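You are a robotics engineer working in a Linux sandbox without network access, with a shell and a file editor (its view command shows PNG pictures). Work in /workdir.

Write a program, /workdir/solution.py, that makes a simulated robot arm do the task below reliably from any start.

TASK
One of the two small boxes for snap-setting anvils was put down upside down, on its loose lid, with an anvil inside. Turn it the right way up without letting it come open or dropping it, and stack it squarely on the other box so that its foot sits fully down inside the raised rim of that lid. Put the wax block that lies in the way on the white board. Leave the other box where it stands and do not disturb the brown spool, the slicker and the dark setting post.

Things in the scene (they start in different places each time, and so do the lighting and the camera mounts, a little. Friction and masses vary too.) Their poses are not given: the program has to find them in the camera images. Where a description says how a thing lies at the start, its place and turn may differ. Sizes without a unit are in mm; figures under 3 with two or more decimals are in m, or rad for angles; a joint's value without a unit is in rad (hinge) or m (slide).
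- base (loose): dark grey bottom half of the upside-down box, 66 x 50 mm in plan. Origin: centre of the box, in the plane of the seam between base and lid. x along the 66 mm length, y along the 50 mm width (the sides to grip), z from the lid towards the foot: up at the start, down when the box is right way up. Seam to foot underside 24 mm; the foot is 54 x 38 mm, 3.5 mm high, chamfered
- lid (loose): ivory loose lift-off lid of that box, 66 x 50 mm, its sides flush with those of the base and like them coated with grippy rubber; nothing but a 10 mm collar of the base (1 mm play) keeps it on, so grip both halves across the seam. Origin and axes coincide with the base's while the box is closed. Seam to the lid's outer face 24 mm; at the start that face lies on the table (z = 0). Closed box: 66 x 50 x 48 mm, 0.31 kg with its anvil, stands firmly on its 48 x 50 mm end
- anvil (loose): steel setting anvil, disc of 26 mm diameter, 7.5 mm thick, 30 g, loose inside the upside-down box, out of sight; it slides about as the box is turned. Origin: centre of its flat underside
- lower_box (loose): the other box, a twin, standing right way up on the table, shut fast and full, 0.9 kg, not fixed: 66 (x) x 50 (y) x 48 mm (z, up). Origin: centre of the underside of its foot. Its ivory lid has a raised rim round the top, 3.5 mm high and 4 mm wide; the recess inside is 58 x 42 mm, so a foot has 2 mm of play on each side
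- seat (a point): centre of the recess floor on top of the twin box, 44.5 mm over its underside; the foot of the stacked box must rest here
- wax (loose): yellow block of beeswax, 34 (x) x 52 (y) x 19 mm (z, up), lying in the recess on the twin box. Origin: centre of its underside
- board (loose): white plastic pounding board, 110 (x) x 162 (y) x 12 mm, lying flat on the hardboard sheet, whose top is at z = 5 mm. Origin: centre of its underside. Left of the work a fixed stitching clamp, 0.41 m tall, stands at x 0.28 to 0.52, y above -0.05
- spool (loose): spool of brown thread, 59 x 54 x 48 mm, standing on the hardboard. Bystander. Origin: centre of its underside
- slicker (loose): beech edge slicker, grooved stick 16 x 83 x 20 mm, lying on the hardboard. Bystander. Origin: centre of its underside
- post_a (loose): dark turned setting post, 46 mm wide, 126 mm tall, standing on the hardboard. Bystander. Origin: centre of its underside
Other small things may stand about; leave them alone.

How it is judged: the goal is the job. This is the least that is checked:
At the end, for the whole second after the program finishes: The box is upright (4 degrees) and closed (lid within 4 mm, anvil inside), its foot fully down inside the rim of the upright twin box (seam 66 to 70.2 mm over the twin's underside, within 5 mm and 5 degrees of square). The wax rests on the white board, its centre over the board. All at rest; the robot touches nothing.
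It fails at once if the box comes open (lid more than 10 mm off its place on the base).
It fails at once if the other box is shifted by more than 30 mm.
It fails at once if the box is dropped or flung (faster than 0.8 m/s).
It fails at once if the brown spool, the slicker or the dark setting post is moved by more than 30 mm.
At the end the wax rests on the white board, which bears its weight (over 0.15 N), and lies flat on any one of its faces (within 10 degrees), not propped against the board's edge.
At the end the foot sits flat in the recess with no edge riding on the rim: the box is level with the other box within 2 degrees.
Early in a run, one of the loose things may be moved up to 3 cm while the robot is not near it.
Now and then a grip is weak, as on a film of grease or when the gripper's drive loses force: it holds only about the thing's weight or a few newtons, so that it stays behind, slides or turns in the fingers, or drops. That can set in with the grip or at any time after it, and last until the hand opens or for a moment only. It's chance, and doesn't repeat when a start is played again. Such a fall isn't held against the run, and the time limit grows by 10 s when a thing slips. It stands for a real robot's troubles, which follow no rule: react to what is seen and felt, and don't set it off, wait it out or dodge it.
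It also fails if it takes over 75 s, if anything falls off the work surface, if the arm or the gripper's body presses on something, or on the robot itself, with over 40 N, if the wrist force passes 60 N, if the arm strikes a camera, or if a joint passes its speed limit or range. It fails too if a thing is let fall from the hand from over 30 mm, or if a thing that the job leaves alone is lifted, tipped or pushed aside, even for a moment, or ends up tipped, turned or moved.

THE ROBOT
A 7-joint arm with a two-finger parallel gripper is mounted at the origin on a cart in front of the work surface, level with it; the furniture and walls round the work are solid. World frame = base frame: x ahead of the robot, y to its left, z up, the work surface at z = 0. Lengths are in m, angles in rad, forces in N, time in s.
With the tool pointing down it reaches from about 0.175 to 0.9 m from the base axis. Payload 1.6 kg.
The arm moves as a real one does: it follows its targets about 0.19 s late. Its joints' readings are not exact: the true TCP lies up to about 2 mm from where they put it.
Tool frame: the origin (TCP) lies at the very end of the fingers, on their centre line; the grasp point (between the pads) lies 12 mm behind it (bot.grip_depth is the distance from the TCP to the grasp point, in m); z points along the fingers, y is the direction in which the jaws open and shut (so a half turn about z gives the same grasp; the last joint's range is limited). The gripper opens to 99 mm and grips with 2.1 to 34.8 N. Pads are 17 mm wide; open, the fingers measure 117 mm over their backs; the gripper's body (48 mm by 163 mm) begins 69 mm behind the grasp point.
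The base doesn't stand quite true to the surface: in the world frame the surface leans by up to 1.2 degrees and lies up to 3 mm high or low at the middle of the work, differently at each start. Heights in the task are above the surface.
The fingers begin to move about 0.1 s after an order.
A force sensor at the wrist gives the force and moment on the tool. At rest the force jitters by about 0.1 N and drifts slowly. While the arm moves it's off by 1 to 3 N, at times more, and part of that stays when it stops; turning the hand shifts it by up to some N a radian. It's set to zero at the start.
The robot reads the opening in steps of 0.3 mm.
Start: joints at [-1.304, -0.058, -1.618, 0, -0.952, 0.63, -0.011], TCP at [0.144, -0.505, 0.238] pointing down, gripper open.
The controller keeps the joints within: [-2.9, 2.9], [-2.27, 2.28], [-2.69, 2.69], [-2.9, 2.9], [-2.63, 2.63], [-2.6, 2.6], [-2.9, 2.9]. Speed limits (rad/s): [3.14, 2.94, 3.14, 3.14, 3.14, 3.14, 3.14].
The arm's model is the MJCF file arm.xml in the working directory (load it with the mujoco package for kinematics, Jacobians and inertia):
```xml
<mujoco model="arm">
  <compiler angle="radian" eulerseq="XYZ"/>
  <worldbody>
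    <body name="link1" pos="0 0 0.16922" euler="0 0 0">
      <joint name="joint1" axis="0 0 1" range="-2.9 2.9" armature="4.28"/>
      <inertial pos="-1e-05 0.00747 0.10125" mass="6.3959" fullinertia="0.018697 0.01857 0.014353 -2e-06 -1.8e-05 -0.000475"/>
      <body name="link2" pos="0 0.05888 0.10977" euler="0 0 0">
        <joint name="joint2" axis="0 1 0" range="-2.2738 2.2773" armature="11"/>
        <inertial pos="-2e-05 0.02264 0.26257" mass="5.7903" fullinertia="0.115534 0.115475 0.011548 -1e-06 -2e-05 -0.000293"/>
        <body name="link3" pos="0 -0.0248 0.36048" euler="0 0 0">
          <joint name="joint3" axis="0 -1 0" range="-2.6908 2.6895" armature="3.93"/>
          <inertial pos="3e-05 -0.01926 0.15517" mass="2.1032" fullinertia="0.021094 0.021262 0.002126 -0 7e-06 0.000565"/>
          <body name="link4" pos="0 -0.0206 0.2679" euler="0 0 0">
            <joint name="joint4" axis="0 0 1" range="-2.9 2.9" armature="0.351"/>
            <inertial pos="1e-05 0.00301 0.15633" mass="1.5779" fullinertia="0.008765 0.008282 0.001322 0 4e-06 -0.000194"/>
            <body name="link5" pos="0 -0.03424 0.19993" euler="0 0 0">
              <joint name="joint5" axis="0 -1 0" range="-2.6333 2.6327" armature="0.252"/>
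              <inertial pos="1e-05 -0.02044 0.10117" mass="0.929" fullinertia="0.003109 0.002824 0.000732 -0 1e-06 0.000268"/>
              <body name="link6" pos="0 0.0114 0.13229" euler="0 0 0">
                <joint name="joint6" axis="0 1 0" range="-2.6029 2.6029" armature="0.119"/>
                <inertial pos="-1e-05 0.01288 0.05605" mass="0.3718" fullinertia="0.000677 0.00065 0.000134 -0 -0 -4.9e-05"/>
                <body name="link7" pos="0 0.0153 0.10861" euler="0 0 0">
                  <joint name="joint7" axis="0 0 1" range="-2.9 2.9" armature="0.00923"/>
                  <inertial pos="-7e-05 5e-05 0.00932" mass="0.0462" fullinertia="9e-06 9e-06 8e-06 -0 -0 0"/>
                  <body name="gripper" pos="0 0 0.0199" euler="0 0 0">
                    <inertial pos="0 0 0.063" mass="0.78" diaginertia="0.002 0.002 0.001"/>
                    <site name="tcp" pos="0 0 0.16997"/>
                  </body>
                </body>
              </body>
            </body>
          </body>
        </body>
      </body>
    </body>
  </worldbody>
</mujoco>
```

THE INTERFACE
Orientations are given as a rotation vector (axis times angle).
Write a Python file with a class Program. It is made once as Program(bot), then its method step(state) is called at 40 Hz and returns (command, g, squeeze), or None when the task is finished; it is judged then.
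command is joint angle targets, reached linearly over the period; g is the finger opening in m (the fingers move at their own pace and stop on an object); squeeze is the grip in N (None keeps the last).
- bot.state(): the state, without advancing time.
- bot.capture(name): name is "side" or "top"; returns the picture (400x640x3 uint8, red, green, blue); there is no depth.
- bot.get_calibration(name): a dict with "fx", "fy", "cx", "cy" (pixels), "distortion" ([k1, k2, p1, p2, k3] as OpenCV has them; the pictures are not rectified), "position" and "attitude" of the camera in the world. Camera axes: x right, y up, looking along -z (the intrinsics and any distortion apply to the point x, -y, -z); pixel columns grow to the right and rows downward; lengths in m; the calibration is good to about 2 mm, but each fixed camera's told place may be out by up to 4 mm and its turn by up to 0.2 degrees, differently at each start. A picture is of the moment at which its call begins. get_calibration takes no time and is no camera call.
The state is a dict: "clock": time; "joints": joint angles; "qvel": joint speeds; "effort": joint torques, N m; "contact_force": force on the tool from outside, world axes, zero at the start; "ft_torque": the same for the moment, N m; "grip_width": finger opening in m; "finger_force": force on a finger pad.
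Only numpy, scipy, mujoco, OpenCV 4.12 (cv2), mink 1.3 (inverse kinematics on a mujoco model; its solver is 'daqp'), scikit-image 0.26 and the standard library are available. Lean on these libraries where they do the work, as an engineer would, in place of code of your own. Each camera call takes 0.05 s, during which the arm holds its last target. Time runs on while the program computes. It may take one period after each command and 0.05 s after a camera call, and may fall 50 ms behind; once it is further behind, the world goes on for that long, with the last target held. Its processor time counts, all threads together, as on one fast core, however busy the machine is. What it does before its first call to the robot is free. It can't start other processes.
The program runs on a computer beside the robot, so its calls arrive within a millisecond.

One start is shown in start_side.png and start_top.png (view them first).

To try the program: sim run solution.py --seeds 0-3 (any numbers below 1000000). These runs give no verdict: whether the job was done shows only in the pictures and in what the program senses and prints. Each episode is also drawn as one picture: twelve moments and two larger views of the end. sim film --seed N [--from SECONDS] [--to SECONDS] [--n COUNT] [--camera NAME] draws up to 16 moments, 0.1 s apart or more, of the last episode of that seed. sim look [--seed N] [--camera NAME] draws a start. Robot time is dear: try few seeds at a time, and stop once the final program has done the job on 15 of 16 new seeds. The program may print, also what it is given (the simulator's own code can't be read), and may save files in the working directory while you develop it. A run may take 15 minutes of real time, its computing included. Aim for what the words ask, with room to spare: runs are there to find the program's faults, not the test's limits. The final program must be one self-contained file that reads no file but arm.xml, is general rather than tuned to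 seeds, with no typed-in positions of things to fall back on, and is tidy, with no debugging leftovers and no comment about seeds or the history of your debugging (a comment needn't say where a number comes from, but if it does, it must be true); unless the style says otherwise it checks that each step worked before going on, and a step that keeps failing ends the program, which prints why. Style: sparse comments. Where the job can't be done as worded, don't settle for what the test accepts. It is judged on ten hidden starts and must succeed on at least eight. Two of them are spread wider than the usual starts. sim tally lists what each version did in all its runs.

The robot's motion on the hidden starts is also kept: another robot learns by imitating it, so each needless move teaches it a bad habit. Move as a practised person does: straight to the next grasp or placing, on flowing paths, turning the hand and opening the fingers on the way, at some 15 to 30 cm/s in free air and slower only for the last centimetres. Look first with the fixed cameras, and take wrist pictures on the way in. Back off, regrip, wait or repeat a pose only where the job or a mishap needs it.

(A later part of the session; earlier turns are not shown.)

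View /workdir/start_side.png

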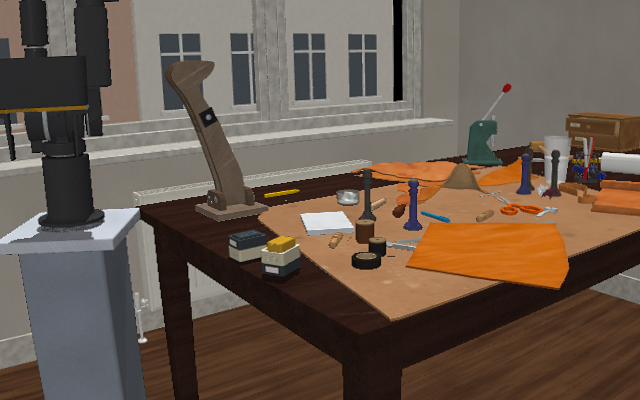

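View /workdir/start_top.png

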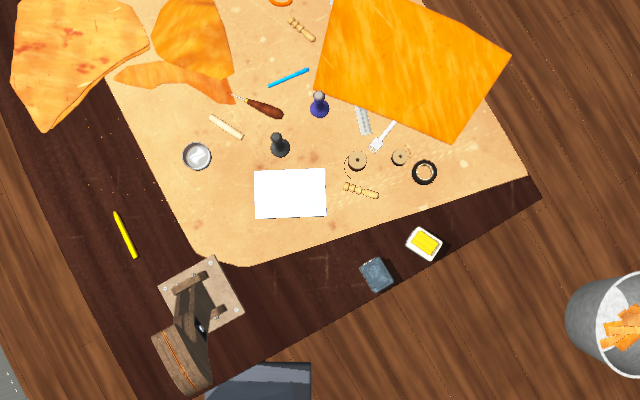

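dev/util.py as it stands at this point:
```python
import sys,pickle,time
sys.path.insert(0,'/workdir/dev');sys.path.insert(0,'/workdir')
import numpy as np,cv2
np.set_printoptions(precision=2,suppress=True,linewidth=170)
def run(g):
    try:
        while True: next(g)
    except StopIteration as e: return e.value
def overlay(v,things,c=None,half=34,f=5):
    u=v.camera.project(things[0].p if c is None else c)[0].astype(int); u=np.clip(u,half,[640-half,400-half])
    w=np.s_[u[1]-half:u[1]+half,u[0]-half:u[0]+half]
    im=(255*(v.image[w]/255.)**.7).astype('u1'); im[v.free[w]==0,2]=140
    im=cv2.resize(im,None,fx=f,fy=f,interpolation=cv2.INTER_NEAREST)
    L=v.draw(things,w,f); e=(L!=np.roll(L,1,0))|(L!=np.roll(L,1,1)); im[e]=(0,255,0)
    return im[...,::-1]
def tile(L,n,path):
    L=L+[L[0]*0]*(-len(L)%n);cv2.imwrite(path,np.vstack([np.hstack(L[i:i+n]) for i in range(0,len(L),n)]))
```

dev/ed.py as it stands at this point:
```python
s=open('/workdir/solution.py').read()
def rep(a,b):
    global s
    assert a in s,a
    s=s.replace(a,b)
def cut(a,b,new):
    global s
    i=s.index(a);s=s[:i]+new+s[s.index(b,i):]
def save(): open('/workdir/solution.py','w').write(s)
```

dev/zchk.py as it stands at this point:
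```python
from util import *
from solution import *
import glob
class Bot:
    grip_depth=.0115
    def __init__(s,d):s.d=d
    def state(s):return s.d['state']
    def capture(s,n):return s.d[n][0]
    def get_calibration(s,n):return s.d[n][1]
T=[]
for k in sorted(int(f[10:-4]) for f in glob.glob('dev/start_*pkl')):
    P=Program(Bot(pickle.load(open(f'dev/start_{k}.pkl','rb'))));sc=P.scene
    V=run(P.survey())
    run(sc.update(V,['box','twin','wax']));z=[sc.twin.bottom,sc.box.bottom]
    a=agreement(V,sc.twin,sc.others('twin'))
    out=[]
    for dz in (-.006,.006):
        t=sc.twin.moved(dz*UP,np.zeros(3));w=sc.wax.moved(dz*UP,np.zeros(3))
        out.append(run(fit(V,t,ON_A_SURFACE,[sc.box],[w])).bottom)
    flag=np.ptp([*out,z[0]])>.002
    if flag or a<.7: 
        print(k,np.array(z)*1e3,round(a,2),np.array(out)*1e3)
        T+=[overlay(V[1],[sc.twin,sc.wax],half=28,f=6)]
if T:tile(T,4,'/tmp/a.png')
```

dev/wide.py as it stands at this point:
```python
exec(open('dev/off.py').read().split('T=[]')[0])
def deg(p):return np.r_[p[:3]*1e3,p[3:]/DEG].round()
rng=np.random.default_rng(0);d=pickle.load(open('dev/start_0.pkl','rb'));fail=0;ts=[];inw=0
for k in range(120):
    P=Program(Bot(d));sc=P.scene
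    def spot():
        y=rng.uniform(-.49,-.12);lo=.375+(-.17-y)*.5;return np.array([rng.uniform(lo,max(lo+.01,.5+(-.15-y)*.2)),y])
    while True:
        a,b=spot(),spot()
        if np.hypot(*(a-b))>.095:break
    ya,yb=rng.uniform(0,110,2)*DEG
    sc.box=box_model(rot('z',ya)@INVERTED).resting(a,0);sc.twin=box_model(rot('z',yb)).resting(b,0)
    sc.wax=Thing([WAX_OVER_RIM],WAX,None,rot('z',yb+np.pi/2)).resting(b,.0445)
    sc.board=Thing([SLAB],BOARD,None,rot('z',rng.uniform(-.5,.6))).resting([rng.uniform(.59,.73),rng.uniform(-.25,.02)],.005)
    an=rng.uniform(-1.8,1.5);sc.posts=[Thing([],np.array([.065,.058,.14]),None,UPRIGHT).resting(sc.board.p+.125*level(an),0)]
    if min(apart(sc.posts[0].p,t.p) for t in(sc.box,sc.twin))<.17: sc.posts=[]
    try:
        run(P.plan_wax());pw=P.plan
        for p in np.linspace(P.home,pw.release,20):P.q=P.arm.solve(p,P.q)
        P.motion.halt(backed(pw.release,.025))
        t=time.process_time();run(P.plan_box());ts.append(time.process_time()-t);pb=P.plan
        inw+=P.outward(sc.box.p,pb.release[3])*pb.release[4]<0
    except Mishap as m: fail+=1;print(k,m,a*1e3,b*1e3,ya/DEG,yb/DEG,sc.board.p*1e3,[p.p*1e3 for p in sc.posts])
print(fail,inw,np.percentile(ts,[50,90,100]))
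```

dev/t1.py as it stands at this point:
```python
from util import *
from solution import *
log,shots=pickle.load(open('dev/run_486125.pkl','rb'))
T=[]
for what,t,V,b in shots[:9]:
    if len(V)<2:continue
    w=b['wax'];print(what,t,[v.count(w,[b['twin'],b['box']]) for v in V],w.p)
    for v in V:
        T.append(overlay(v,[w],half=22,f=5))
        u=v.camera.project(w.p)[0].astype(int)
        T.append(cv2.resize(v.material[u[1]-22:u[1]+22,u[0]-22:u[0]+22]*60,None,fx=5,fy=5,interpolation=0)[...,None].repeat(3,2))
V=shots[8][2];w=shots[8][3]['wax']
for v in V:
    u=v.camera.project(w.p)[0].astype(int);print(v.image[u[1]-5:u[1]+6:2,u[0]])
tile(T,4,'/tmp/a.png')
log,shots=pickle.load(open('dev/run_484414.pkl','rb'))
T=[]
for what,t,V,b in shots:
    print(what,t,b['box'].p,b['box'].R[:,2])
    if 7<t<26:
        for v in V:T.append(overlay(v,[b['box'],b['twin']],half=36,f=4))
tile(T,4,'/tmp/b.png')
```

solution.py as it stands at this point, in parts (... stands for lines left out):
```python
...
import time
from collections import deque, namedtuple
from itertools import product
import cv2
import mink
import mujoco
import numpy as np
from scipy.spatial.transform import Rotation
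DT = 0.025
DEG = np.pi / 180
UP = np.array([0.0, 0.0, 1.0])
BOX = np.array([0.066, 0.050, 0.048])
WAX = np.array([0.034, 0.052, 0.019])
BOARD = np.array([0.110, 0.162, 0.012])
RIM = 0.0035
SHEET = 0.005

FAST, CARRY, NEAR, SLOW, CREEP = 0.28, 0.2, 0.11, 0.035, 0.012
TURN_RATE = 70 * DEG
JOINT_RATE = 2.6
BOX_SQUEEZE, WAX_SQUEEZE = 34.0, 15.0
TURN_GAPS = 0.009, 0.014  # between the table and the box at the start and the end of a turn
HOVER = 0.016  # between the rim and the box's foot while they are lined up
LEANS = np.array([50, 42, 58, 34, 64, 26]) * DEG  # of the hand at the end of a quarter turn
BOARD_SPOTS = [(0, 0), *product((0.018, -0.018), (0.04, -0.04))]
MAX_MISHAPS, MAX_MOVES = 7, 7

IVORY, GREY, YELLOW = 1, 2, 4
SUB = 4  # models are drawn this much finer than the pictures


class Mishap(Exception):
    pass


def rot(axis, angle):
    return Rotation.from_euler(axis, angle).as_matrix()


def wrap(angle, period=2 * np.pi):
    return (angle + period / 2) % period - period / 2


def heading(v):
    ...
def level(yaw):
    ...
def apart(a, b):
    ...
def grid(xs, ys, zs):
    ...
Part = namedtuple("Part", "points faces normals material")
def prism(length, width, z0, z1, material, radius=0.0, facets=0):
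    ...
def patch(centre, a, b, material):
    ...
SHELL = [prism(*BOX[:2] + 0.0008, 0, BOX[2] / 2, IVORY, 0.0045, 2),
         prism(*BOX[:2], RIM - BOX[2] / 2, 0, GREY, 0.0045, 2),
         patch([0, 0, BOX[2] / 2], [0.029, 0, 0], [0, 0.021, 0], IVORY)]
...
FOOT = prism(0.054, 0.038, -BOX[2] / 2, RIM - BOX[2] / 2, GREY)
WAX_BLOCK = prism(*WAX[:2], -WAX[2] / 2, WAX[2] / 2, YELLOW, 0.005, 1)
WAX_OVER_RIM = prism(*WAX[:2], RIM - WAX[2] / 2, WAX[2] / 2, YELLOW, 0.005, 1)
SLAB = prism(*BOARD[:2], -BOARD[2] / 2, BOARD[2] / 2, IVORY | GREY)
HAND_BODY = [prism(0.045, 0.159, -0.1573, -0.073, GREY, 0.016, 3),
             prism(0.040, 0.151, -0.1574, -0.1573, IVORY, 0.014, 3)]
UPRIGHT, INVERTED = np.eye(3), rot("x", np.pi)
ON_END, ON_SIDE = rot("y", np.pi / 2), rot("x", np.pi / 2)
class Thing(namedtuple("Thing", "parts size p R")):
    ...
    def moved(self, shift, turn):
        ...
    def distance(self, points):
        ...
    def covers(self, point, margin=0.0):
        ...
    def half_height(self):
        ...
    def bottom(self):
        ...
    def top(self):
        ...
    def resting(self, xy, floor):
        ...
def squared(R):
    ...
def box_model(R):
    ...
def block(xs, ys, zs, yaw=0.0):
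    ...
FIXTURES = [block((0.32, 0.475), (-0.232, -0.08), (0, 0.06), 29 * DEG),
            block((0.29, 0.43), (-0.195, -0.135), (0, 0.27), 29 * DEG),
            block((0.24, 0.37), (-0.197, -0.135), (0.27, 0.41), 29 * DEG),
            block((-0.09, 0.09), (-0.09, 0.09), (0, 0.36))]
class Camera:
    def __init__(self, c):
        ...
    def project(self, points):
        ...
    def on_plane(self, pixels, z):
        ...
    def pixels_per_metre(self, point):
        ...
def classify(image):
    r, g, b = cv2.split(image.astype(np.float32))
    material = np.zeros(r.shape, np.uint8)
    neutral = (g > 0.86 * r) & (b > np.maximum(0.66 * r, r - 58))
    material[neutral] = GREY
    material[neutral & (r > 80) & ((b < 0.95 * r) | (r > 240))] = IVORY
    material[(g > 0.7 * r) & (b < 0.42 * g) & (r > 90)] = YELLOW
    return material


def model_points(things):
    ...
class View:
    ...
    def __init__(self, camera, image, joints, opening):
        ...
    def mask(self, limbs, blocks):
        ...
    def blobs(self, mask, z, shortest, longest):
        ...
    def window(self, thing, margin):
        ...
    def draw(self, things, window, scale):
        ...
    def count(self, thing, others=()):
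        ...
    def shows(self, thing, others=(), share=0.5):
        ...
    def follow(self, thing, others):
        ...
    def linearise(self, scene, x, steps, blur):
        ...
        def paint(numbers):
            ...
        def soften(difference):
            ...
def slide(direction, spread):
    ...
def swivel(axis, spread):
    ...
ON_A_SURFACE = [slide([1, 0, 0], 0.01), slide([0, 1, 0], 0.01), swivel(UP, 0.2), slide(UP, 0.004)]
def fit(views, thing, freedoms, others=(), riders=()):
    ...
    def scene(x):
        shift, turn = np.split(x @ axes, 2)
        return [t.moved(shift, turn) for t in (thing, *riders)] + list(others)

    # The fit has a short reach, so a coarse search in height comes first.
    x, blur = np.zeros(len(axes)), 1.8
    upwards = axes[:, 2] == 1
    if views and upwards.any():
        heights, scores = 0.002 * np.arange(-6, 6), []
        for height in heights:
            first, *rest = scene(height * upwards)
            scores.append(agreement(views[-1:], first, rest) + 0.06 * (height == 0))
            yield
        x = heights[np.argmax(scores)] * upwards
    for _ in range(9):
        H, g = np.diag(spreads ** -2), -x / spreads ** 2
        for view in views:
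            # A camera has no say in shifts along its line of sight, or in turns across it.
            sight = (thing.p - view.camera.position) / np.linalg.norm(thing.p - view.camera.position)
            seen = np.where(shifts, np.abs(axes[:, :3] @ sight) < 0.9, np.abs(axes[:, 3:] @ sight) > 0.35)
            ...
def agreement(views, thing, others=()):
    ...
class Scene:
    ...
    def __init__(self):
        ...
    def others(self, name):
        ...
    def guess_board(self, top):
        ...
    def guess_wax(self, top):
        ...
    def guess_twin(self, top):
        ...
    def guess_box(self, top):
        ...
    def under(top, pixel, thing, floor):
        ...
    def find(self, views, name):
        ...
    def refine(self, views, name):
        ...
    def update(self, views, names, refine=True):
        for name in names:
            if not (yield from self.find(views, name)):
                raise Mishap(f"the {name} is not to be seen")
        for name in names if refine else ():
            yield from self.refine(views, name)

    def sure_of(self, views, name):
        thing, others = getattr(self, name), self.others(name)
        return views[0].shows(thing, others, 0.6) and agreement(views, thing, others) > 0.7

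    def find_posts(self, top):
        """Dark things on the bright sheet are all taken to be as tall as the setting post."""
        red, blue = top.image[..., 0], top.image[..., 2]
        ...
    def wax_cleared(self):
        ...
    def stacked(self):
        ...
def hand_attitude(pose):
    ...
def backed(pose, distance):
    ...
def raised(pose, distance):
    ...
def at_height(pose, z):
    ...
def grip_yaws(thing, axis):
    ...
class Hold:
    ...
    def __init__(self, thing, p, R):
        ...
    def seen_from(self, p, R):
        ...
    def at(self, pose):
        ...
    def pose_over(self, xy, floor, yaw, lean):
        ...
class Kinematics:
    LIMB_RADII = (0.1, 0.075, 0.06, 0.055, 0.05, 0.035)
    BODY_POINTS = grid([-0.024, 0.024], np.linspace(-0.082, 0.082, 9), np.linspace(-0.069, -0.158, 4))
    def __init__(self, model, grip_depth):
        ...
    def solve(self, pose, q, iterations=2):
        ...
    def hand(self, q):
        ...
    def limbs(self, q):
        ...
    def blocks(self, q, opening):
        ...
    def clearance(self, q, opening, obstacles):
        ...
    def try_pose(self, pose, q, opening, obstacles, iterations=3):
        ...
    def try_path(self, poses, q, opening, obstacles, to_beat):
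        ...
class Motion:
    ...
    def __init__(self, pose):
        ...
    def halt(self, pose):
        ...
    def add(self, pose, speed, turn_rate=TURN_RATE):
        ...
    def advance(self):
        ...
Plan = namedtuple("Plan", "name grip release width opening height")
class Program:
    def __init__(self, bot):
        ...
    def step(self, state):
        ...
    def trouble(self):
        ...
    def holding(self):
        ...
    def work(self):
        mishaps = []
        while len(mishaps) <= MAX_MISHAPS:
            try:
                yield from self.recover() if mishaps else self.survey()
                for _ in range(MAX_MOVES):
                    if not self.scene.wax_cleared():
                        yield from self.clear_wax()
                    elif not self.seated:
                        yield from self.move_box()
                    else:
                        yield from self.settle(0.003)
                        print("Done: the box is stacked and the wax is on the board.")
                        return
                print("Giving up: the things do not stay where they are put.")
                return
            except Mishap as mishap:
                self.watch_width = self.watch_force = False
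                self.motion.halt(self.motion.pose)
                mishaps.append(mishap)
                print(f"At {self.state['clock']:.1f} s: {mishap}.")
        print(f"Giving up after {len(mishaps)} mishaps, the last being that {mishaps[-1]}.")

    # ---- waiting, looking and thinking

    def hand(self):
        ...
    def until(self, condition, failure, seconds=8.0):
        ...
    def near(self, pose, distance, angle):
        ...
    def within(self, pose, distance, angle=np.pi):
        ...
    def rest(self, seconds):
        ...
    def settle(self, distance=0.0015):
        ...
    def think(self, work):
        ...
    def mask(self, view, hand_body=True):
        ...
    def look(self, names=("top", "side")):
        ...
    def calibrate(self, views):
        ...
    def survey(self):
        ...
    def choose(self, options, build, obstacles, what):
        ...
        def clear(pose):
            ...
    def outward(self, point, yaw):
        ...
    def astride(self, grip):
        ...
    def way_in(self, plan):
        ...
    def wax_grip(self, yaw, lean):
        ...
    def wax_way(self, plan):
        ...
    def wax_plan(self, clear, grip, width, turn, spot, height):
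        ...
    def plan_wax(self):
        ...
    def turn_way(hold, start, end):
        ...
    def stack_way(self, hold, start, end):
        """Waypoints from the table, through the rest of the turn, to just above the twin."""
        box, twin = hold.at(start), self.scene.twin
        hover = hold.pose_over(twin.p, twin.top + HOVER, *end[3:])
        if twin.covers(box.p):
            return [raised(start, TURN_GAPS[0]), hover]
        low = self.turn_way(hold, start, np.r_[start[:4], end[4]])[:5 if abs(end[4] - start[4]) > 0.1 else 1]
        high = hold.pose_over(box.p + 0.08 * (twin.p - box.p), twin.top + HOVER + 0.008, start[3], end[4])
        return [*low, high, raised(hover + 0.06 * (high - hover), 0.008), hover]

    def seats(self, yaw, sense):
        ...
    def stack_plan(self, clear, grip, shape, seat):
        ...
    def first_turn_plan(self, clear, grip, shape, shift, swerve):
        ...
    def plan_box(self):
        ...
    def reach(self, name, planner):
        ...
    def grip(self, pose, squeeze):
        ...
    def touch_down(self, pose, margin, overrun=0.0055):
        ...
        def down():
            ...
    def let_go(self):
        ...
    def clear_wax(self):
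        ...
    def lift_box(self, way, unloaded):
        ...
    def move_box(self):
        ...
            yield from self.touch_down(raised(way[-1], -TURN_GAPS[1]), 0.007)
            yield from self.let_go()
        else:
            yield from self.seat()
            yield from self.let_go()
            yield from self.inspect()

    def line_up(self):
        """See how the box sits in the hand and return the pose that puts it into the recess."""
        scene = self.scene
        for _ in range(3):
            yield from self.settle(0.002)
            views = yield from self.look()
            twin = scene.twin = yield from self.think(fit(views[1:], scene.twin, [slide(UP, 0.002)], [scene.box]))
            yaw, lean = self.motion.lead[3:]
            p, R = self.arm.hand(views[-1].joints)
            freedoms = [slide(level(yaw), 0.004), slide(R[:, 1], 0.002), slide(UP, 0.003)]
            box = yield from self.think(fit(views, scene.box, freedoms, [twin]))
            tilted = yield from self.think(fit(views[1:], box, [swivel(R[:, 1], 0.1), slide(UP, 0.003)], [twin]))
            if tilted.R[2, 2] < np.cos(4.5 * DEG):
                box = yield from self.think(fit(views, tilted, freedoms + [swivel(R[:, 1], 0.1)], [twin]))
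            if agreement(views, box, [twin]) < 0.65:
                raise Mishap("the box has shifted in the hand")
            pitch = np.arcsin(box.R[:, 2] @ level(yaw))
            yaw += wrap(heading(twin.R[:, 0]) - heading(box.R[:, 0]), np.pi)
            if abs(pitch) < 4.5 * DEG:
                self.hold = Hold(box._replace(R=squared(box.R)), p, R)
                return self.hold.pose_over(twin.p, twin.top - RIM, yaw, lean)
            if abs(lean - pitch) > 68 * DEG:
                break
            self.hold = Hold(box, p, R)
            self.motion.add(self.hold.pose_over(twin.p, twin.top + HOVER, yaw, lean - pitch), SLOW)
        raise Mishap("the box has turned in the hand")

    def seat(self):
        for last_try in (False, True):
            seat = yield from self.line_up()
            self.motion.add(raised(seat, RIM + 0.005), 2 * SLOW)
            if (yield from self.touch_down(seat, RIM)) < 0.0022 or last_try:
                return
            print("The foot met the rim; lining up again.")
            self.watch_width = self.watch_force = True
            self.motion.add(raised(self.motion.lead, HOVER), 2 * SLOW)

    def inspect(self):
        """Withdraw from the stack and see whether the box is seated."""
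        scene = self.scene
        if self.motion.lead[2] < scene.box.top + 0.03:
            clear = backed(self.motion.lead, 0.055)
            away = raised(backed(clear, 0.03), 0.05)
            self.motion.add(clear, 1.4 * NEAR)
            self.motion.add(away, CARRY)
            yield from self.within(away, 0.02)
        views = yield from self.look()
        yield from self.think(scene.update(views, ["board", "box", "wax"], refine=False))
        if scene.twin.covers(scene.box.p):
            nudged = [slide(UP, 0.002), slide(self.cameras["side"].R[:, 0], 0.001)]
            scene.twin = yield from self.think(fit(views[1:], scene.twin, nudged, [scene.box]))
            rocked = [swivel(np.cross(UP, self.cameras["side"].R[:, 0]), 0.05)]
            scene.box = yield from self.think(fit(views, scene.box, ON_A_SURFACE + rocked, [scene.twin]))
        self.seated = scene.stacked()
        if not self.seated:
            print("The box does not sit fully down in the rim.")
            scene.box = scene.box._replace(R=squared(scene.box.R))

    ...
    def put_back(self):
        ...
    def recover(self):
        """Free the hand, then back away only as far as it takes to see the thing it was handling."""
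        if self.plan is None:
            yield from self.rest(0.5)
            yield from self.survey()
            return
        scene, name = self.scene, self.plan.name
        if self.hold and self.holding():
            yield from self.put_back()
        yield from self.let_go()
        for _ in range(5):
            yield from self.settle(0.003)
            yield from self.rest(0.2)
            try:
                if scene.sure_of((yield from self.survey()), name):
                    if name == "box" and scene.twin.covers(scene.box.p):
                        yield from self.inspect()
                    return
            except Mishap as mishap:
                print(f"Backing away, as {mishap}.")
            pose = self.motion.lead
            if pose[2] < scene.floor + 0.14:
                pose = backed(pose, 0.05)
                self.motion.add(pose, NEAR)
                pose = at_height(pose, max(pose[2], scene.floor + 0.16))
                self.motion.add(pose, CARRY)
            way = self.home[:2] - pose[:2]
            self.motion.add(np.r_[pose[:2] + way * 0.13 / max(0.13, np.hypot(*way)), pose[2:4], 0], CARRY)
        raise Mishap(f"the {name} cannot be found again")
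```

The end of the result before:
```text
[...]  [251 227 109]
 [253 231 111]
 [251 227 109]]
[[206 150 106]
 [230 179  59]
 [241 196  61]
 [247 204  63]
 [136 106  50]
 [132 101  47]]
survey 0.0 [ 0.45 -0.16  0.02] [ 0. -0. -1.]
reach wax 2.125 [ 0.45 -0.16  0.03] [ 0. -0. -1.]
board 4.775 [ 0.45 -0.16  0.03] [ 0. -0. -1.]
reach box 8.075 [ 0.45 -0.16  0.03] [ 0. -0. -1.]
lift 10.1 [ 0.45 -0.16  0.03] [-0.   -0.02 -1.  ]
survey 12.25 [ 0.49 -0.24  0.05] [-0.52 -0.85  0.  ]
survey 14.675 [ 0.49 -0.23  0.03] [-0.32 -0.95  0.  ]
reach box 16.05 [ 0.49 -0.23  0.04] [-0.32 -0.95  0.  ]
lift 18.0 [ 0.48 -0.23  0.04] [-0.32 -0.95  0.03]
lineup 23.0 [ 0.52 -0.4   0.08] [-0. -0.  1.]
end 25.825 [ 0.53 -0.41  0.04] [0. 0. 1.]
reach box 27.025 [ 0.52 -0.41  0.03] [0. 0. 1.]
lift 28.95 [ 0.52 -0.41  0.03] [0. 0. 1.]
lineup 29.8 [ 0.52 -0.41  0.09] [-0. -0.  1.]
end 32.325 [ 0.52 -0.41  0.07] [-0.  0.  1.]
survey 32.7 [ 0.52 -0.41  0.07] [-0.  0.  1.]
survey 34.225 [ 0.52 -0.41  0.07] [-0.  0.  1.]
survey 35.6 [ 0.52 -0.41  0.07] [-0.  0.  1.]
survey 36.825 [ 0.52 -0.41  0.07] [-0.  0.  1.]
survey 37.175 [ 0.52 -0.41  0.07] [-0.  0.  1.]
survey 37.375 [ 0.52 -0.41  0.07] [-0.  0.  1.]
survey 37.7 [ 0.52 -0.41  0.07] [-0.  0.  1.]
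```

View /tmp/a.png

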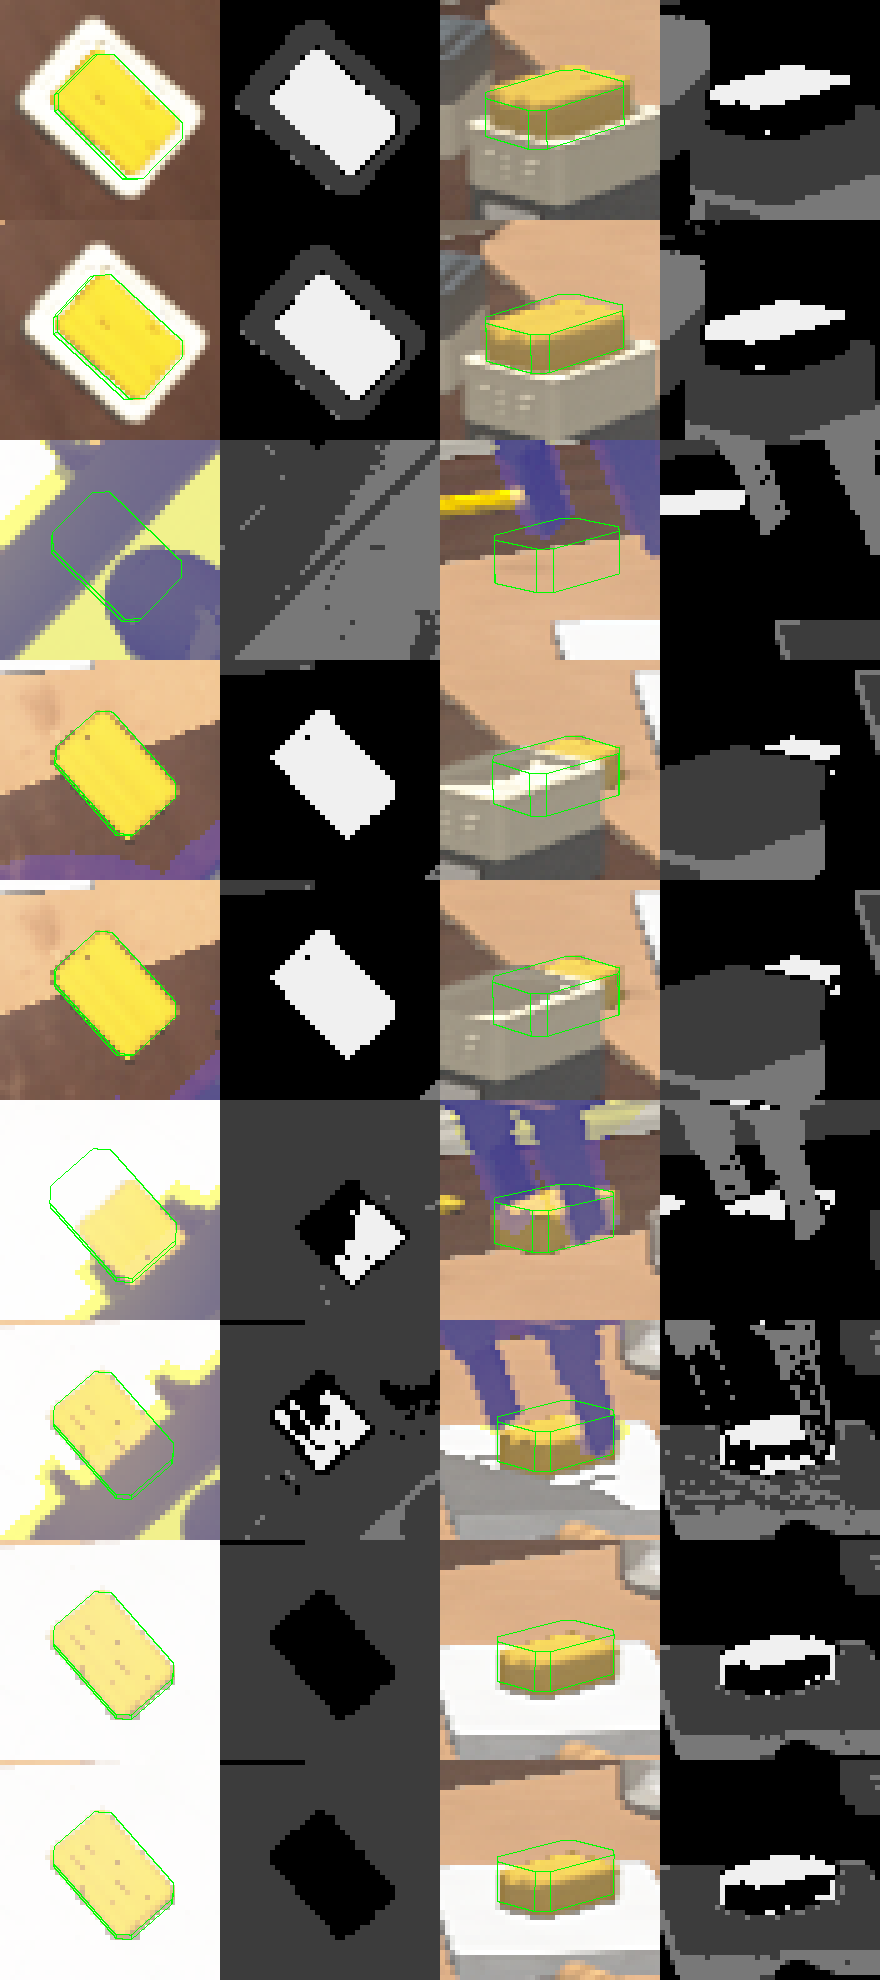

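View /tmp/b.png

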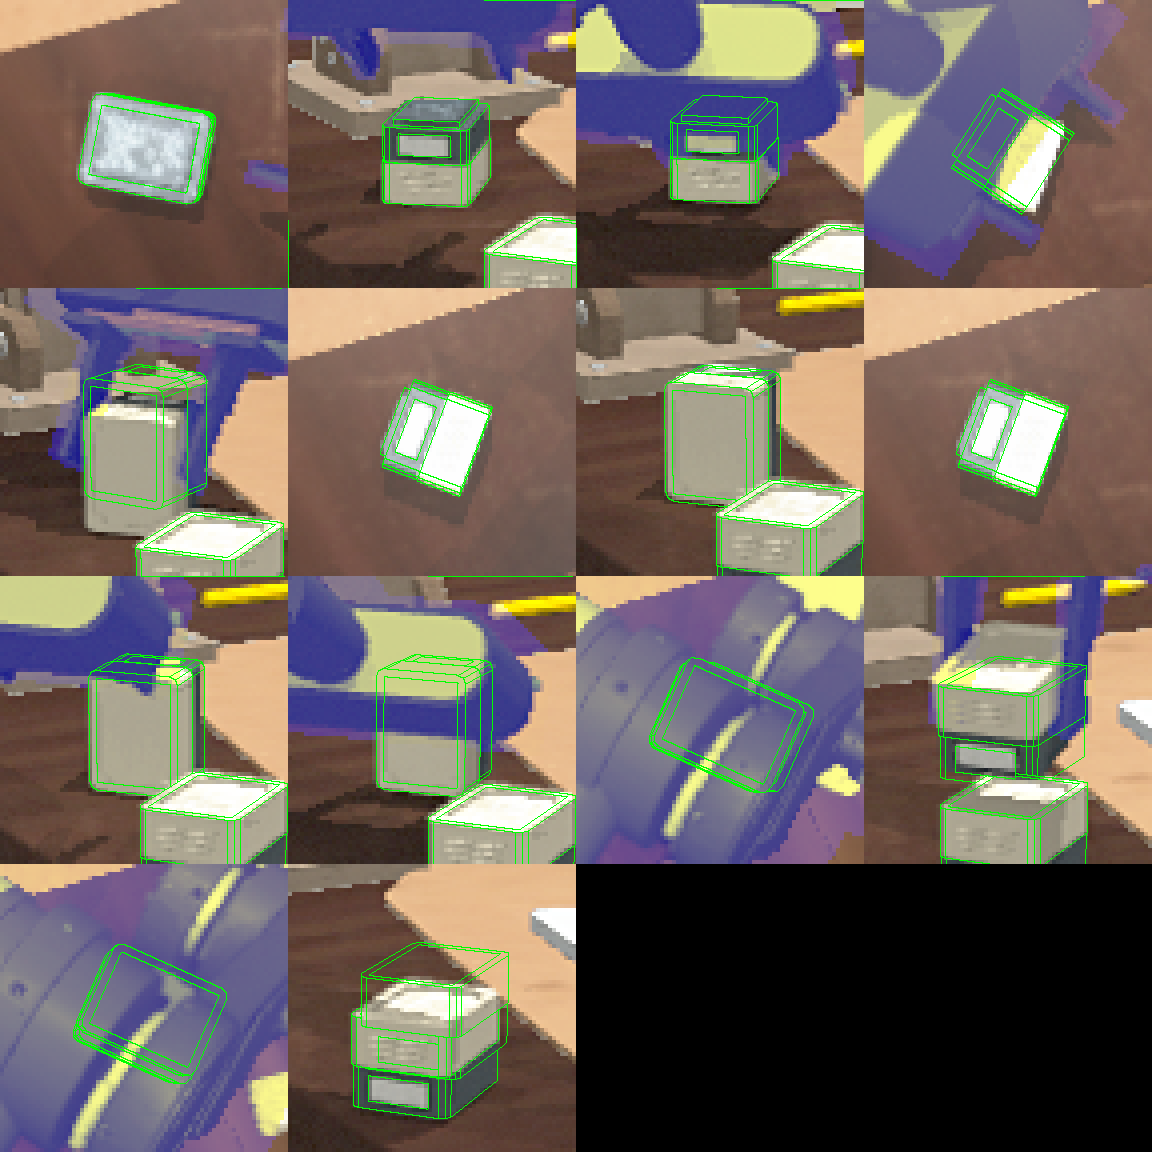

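```bash
cd /workdir && ls dev/run_*.pkl | wc -l; cat > dev/t2.py <<'E'
from util import *
from solution import *
import glob
def yellow(im):
    r,g,b=cv2.split(im.astype('f4'))
    return (g-b>0.6*(r-b))&(r-b>0.33*r)&(r>70)
T=[]
for f in sorted(glob.glob('dev/run_*.pkl')):
    try: log,shots=pickle.load(open(f,'rb'))
    except Exception: continue
    out=[]
    for what,t,V,b in (shots[1],shots[-1]):
        if len(V)<2 or b['wax'] is None:continue
        for v in V:
            w=b['wax'];win=v.window(w,1);m=v.draw([w,b['twin']],win,1);m=cv2.erode(((m>0)&(m<11)).astype('u1'),np.ones((3,3)))*v.free[win]>0
            if m.sum()<20:continue
            px=v.image[win][m].astype(float);r,g,bl=px.T
            out.append('h%.2f c%.2f %.2f>%.2f'%(np.percentile((g-bl)/(r-bl+1e-6),20),np.percentile((r-bl)/r,20),(classify(v.image)[win][m]==4).mean(),yellow(v.image)[win][m].mean()))
    print(f[8:14],' | '.join(out))
    for v in V:
        im=v.image.copy();im[yellow(im)]=(0,255,0);T.append(im[100:380,150:550,::-1])
tile(T[:20],4,'/tmp/a.png')
E
python dev/t2.py
```

View /tmp/a.png

```text
15
453711 h0.94 c0.94 1.00>1.00 | h0.68 c0.78 1.00>1.00 | h0.94 c0.94 0.98>0.99 | h0.68 c0.78 0.94>0.99
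458894 h0.84 c0.88 0.99>1.00 | h0.69 c0.77 0.92>0.93 | h0.84 c0.75 1.00>1.00 | h0.70 c0.79 0.93>0.99
484414 h0.90 c0.86 1.00>1.00 | h0.70 c0.79 0.99>1.00 | h0.90 c0.67 0.92>0.99 | h0.69 c0.80 0.93>0.98
486125 h0.84 c0.86 1.00>1.00 | h0.64 c0.63 0.50>0.96 | h0.82 c0.55 0.00>0.98 | h0.63 c0.61 0.42>0.81
488061 h0.97 c0.94 1.00>1.00 | h0.66 c0.78 1.00>1.00 | h0.97 c0.94 1.00>1.00 | h0.65 c0.78 0.90>0.94
492296 h0.95 c0.87 1.00>1.00 | h0.69 c0.71 0.93>0.99 | h0.95 c0.87 0.98>1.00 | h0.67 c0.64 0.76>0.95
496050 h0.97 c1.00 1.00>1.00 | h0.64 c0.75 0.89>0.97 | h0.62 c0.68 0.80>0.90
501075 h0.91 c0.93 1.00>1.00 | h0.68 c0.73 0.86>0.87 | h0.90 c0.93 0.98>1.00 | h0.65 c0.64 0.65>0.98
503887 h0.91 c0.87 1.00>1.00 | h0.68 c0.76 1.00>1.00 | h0.91 c0.72 0.97>1.00 | h0.68 c0.76 0.91>0.94
506659 h0.95 c1.00 1.00>1.00 | h0.66 c0.79 0.89>0.95 | h0.95 c1.00 0.92>0.95 | h0.66 c0.80 0.88>0.95
510085 h0.88 c0.87 1.00>1.00 | h0.67 c0.78 0.99>1.00 | h0.88 c0.65 0.93>0.99 | h0.67 c0.78 0.93>0.97
510195 h0.89 c0.89 1.00>1.00 | h0.69 c0.75 0.96>0.97 | h0.89 c0.89 0.99>1.00 | h0.68 c0.74 0.92>0.94
516017 h0.92 c0.85 1.00>1.00 | h0.69 c0.79 0.98>0.98 | h0.68 c0.79 0.96>0.98
519693 h0.93 c0.85 1.00>1.00 | h0.64 c0.72 0.94>0.98 | h0.94 c0.61 0.89>0.98 | h0.62 c0.66 0.57>0.92
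533151 h0.75 c0.88 1.00>1.00 | h0.68 c0.65 0.76>0.97 | h0.96 c0.87 1.00>1.00 | h0.68 c0.64 0.72>0.86
```

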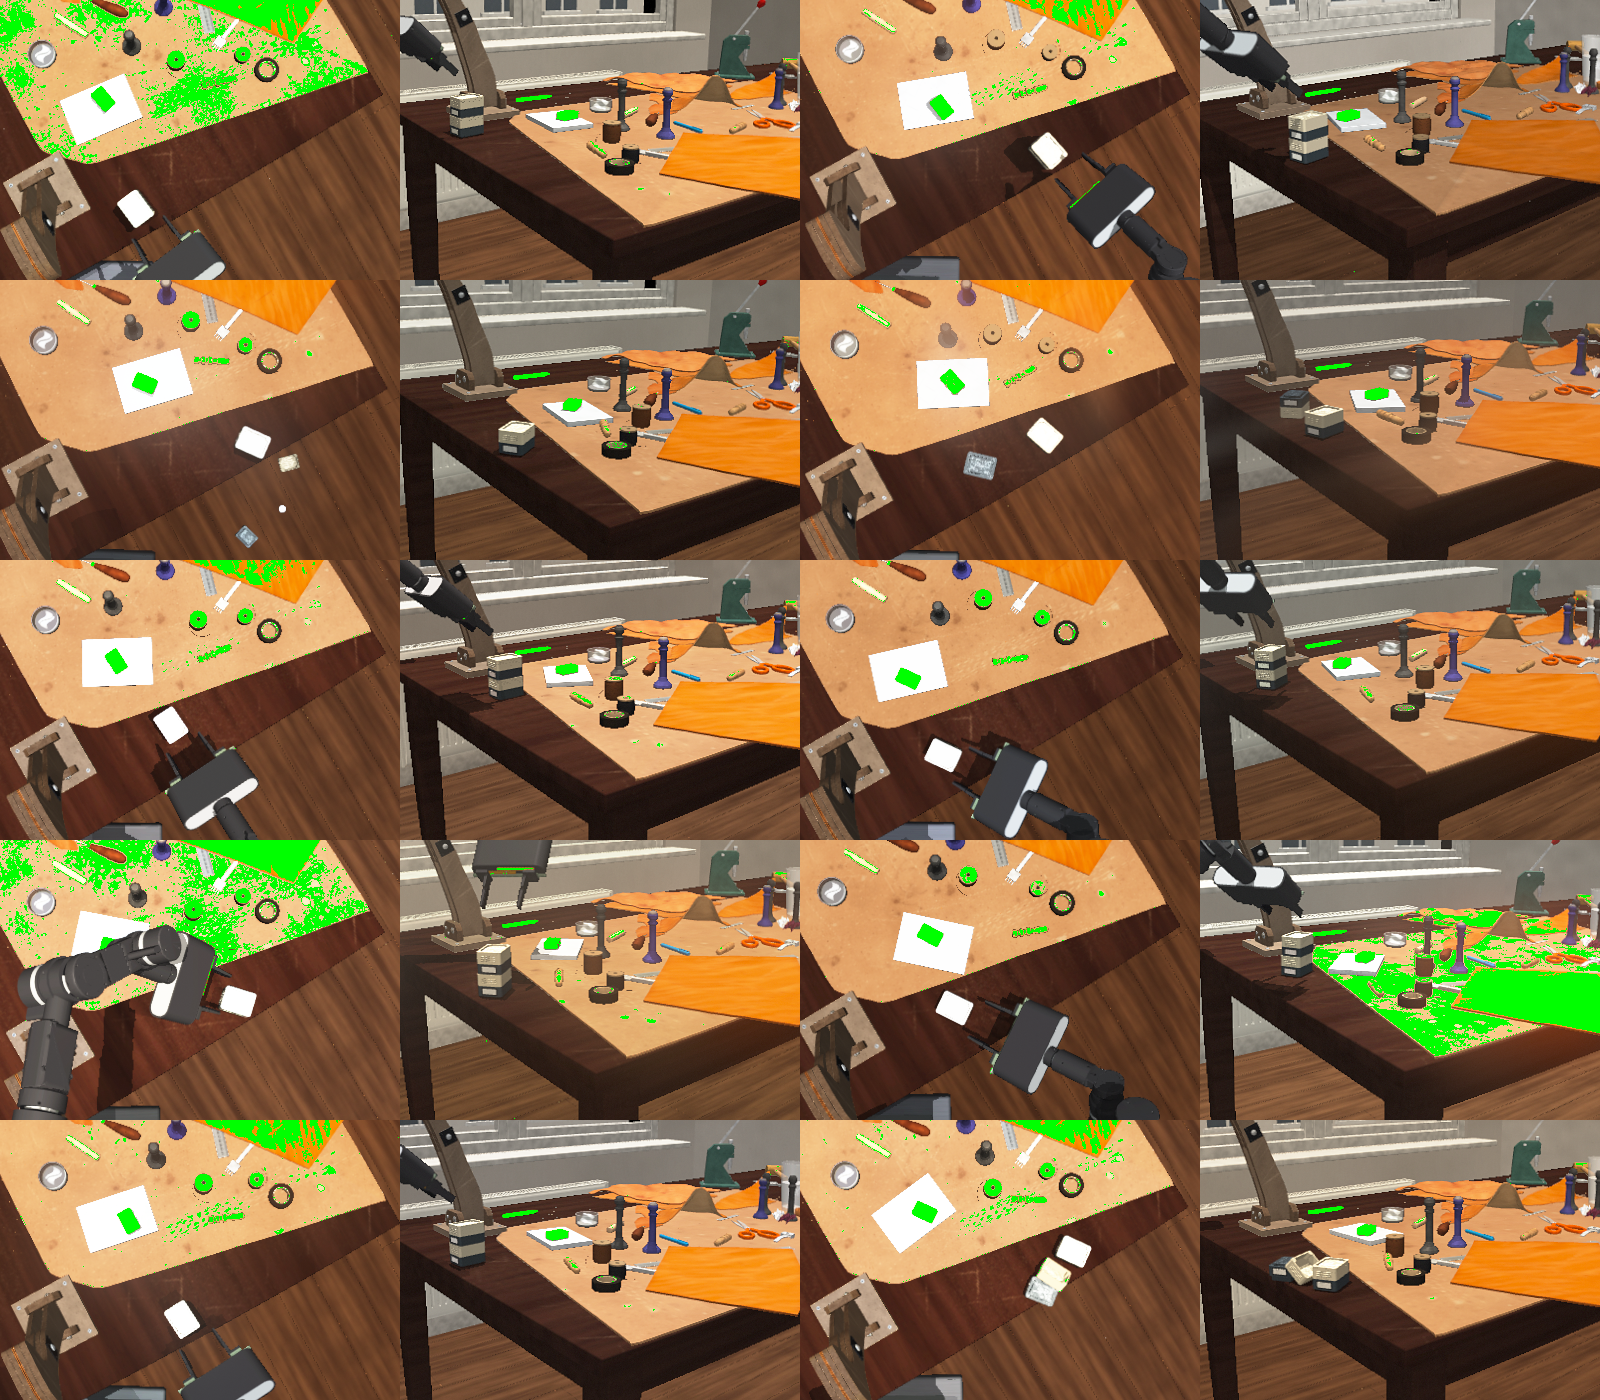

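```bash
cd /workdir/dev && python - <<'E'
from ed import *
rep('''    material[(g > 0.7 * r) & (b < 0.42 * g) & (r > 90)] = YELLOW
''','''    pale_yellow = (g - b > 0.77 * (r - b)) & (b < 0.64 * r)  # as under glare
    material[((g > 0.7 * r) & (b < 0.47 * g) | pale_yellow) & (r > 90)] = YELLOW
''')
save()
E
cd ..; sed -i 's/    return (g-b>0.6.*/    return classify(im)==4/' dev/t2.py; python dev/t2.py; python dev/zchk.py; python - <<'E'
import pickle,sys;sys.path.insert(0,'/workdir')
import numpy as np,solution as S
log,shots=pickle.load(open('dev/run_484414.pkl','rb'))
print([v.camera.position for v in shots[0][2]])
E
```

View /tmp/a.png

```text
453711 h0.94 c0.94 1.00>1.00 | h0.68 c0.78 1.00>1.00 | h0.94 c0.94 0.98>0.98 | h0.68 c0.78 0.95>0.95
458894 h0.84 c0.88 0.99>0.99 | h0.69 c0.77 0.92>0.92 | h0.84 c0.75 1.00>1.00 | h0.70 c0.79 0.94>0.94
484414 h0.90 c0.86 1.00>1.00 | h0.70 c0.79 0.99>0.99 | h0.90 c0.67 0.95>0.95 | h0.69 c0.80 0.95>0.95
486125 h0.84 c0.86 1.00>1.00 | h0.64 c0.63 0.72>0.72 | h0.82 c0.55 0.91>0.91 | h0.63 c0.61 0.69>0.69
488061 h0.97 c0.94 1.00>1.00 | h0.66 c0.78 1.00>1.00 | h0.97 c0.94 1.00>1.00 | h0.65 c0.78 0.90>0.90
492296 h0.95 c0.87 1.00>1.00 | h0.69 c0.71 0.99>0.99 | h0.95 c0.87 0.99>0.99 | h0.67 c0.64 0.85>0.85
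496050 h0.97 c1.00 1.00>1.00 | h0.64 c0.75 0.97>0.97 | h0.62 c0.68 0.84>0.84
501075 h0.91 c0.93 1.00>1.00 | h0.68 c0.73 0.86>0.86 | h0.90 c0.93 0.98>0.98 | h0.65 c0.64 0.83>0.83
503887 h0.91 c0.87 1.00>1.00 | h0.68 c0.76 1.00>1.00 | h0.91 c0.72 1.00>1.00 | h0.68 c0.76 0.93>0.93
506659 h0.95 c1.00 1.00>1.00 | h0.66 c0.79 0.92>0.92 | h0.95 c1.00 0.93>0.93 | h0.66 c0.80 0.93>0.93
510085 h0.88 c0.87 1.00>1.00 | h0.67 c0.78 0.99>0.99 | h0.88 c0.65 0.96>0.96 | h0.67 c0.78 0.94>0.94
510195 h0.89 c0.89 1.00>1.00 | h0.69 c0.75 0.96>0.96 | h0.89 c0.89 0.99>0.99 | h0.68 c0.74 0.93>0.93
516017 h0.92 c0.85 1.00>1.00 | h0.69 c0.79 0.98>0.98 | h0.68 c0.79 0.97>0.97
519693 h0.93 c0.85 1.00>1.00 | h0.64 c0.72 0.98>0.98 | h0.94 c0.61 0.98>0.98 | h0.62 c0.66 0.84>0.84
533151 h0.75 c0.88 1.00>1.00 | h0.68 c0.65 0.96>0.96 | h0.96 c0.87 1.00>1.00 | h0.68 c0.64 0.82>0.82
8 [6.77 2.17] 0.68 [6.62 6.62]
484778 [4.03 3.25] 0.69 [1.26 4.6 ]
509595 [ 1.59 -0.3 ] 0.69 [1.54 1.59]
[array([ 0.48353049, -0.25690732,  1.37506526]), array([ 0.53288592, -1.49052146,  0.36951221])]
```

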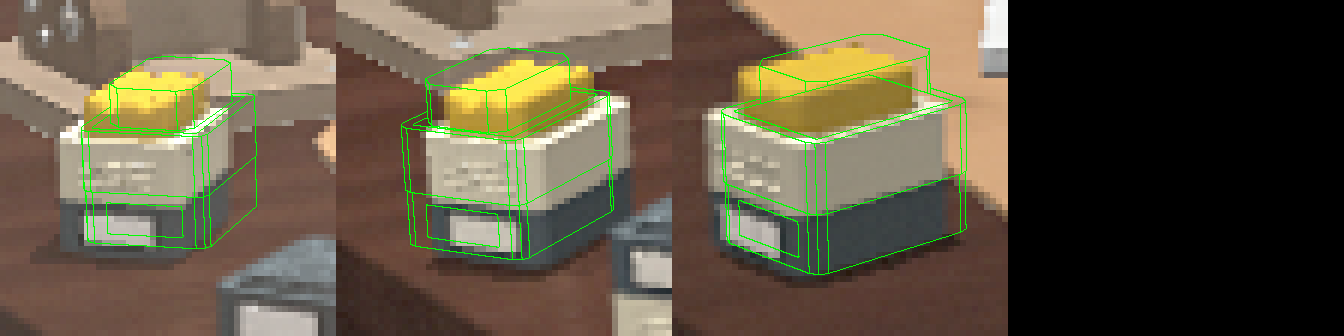

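```bash
cd /workdir/dev && python - <<'E'
from ed import *
rep("np.abs(axes[:, 3:] @ sight) > 0.35)","np.abs(axes[:, 3:] @ sight) > 0.5)")
cut('''    def line_up(self):''','''    def seat(self):''','''    def box_in_hand(self, views):
        """Where the pictures put the held box, which may have slid or turned between the fingers."""
        top, side = views
        expected, others, yaw = self.scene.box, [self.scene.twin], self.motion.lead[3]
        if top.shows(expected, share=0.2):
            jaws = level(yaw + np.pi / 2)
            freedoms = [slide(level(yaw), 0.004), slide(jaws, 0.002), slide(UP, 0.003)]
            box = yield from fit(views, expected, freedoms, others)
            tilted = yield from fit([side], box, [swivel(jaws, 0.1), slide(UP, 0.003)], others)
            if tilted.R[2, 2] < np.cos(TILT_SEEN):
                box = yield from fit(views, tilted, freedoms + [swivel(jaws, 0.1)], others)
        else:
            box = yield from fit([side], expected, [slide(side.camera.R[:, 0], 0.002), slide(UP, 0.003)], others)
        if agreement(views, box, others) < 0.65 or apart(box.p, expected.p) > 0.012:
            raise Mishap("the box has shifted in the hand")
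        return box

    def line_up(self):
        """Level the box over the twin and return the pose that puts it into the recess."""
        scene = self.scene
        for _ in range(3):
            yield from self.settle(0.002)
            views = yield from self.look()
            twin = scene.twin = yield from self.think(fit(views[1:], scene.twin, [slide(UP, 0.002)], [scene.box]))
            box = yield from self.think(self.box_in_hand(views))
            yaw, lean = self.motion.lead[3:]
            p, R = self.arm.hand(views[-1].joints)
            pitch = np.arcsin(box.R[:, 2] @ level(yaw))
            yaw += wrap(heading(twin.R[:, 0]) - heading(box.R[:, 0]), np.pi)
            if abs(pitch) < TILT_SEEN:
                self.hold = Hold(box._replace(R=squared(box.R)), p, R)
                return self.hold.pose_over(twin.p, twin.top - RIM, yaw, lean)
            if abs(lean - pitch) > 68 * DEG:
                break
            self.hold = Hold(box, p, R)
            self.motion.add(self.hold.pose_over(twin.p, twin.top + HOVER, yaw, lean - pitch), SLOW)
        raise Mishap("the box has turned in the hand")

''')
rep('''LEANS = np''','''TILT_SEEN = 4.5 * DEG  # the least tilt of the held box that the pictures are trusted for
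LEANS = np''')
rep('''class Mishap(Exception):
    pass
''','''class Mishap(Exception):
    """A step went wrong and may be tried again."""


class Lost(Exception):
    """A thing is nowhere to be found."""
''')
rep('''                print(f"At {self.state['clock']:.1f} s: {mishap}.")
''','''                print(f"At {self.state['clock']:.1f} s: {mishap}.")
            except Lost as lost:
                print(f"Giving up: {lost}.")
                return
''')
rep('''raise Mishap(f"the {name} cannot be found again")''','''raise Lost(f"after backing away, {doubt}")''')
rep('''        for _ in range(5):
            yield from self.settle(0.003)
            yield from self.rest(0.2)
            try:
''','''        for _ in range(6):
            yield from self.settle(0.003)
            yield from self.rest(0.2)
            doubt = f"the {name} is not clearly seen"
            try:
''')
rep('''print(f"Backing away, as {mishap}.")''','doubt = mishap')
rep('''            yield from self.refine(views, name)

''','''            yield from self.refine(views, name)
        self.tell_boxes_apart()

    def tell_boxes_apart(self):
        if self.twin.distance(self.box.p) < 0.012:
            self.box = self.box.resting(self.box.p, self.twin.top - RIM)
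            raise Mishap("only the twin is where the box should be")

''')
rep('''ON_A_SURFACE + rocked, [scene.twin]))
''','''ON_A_SURFACE + rocked, [scene.twin]))
            scene.tell_boxes_apart()
''')
rep('''        high = hold.pose_over(box.p + 0.08 * (twin.p - box.p), twin.top + HOVER + 0.008, start[3], end[4])
''','''        share = max(0.08, 1 - 0.115 / apart(box.p, twin.p))
        high = hold.pose_over(box.p + share * (twin.p - box.p), twin.top + HOVER + 0.008,
                              start[3] + share * (end[3] - start[3]), end[4])
''')
rep('''"""Waypoints from the table, through the rest of the turn, to just above the twin."""''','''"""Waypoints from the table, through the rest of the turn and up a slope, to just above the twin."""''')
save()
E
cd ..; python dev/off.py > /tmp/off.txt; tail -4 /tmp/off.txt; grep -c . /tmp/off.txt; python dev/wide.py | tail -12
```

```text
533275 [0.02 0.03 0.03 0.19] [0.78 0.68 0.82 0.95] [0.81 0.86 0.89 0.96] z [6.51 3.52 5.5 ] 2 
    [ 438. -149.   65.  -97.   25.] [ 625. -139.   38.  -97.   25.] 0.1 [ 497. -355.   24. -122.  -40.] [ 497. -355.   33. -122.   50.] 0.07
539564 [0.02 0.01 0.17 0.2 ] [0.87 0.88 0.91 0.96] [0.86 0.89 0.91 0.98] z [-1.81  1.1  -2.66] 2 
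    [ 498. -360.   65. -148.   25.] [ 659. -140.   38. -148.   25.] 0.1 [ 416. -201.   24. -122.   56.] [ 439. -245.   33. -147.  -34.] 0.07
128
54 there is no clear way to move the box [ 365.52 -130.93] [ 447.38 -200.92] 14.286087725044808 40.26883395377244 [ 624.1  -170.52   11.  ] [array([ 738.53, -220.84,   70.  ])]
59 there is no clear way to move the box [ 393.9  -173.84] [ 475.08 -298.77] 86.901684977888 51.149153019302496 [669.25  14.13  11.  ] [array([783.63, -36.3 ,  70.  ])]
106 there is no clear way to move the box [ 392.96 -131.22] [ 493.58 -245.62] 16.135705510052336 95.73781761732306 [723.88  -9.78  11.  ] [array([754.11, 111.51,  70.  ])]
111 there is no clear way to move the box [ 411.52 -121.29] [ 440.38 -238.96] 15.643966468906726 21.28880094739825 [686.36  17.22  11.  ] [array([ 695.49, -107.45,   70.  ])]
4 18 [0.07 0.26 7.01]
```

```bash
cd /workdir && cat dev/wide.py; sim --help | head -30; python - <<'E'
import re,numpy as np
L=[l for l in open('/tmp/off.txt') if l.startswith('    [')]
A=np.array([[float(x) for x in re.findall(r'-?\d+\.?\d*',l)] for l in L])
c,s=np.cos(.506),np.sin(.506);R=np.array([[c,s],[-s,c]])
for n,i in(('wax',0),('box',11)):
    P=A[:,i:i+2]@R.T;print(n,P.min(0).round(),P.max(0).round())
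print(np.sort(A[:,14]))
E
```

```text
exec(open('dev/off.py').read().split('T=[]')[0])
def deg(p):return np.r_[p[:3]*1e3,p[3:]/DEG].round()
rng=np.random.default_rng(0);d=pickle.load(open('dev/start_0.pkl','rb'));fail=0;ts=[];inw=0
for k in range(120):
    P=Program(Bot(d));sc=P.scene
    def spot():
        y=rng.uniform(-.49,-.12);lo=.375+(-.17-y)*.5;return np.array([rng.uniform(lo,max(lo+.01,.5+(-.15-y)*.2)),y])
    while True:
        a,b=spot(),spot()
        if np.hypot(*(a-b))>.095:break
    ya,yb=rng.uniform(0,110,2)*DEG
    sc.box=box_model(rot('z',ya)@INVERTED).resting(a,0);sc.twin=box_model(rot('z',yb)).resting(b,0)
    sc.wax=Thing([WAX_OVER_RIM],WAX,None,rot('z',yb+np.pi/2)).resting(b,.0445)
    sc.board=Thing([SLAB],BOARD,None,rot('z',rng.uniform(-.5,.6))).resting([rng.uniform(.59,.73),rng.uniform(-.25,.02)],.005)
    an=rng.uniform(-1.8,1.5);sc.posts=[Thing([],np.array([.065,.058,.14]),None,UPRIGHT).resting(sc.board.p+.125*level(an),0)]
    if min(apart(sc.posts[0].p,t.p) for t in(sc.box,sc.twin))<.17: sc.posts=[]
    try:
        run(P.plan_wax());pw=P.plan
        for p in np.linspace(P.home,pw.release,20):P.q=P.arm.solve(p,P.q)
        P.motion.halt(backed(pw.release,.025))
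        t=time.process_time();run(P.plan_box());ts.append(time.process_time()-t);pb=P.plan
        inw+=P.outward(sc.box.p,pb.release[3])*pb.release[4]<0
    except Mishap as m: fail+=1;print(k,m,a*1e3,b*1e3,ya/DEG,yb/DEG,sc.board.p*1e3,[p.p*1e3 for p in sc.posts])
print(fail,inw,np.percentile(ts,[50,90,100]))
usage: sim [-h] {run,look,film,tally} ...

positional arguments:
  {run,look,film,tally}

options:
  -h, --help            show this help message and exit
wax [ 240. -667.] [ 330. -340.]
box [ 237. -655.] [ 345. -324.]
[-160. -153. -152. -152. -150. -149. -149. -148. -143. -142. -142. -139.
 -136. -136. -134. -134. -133. -131. -131. -131. -130. -129. -129. -128.
 -127. -125. -125. -125. -122. -122. -122. -122. -121. -120. -119. -119.
 -117. -117. -117. -117. -116. -116. -116. -116. -115. -115. -115. -114.
 -112. -112. -111. -109. -109. -109. -107. -107. -105. -104.  -95.  -89.
  -89.   55.   55.   61.]
```

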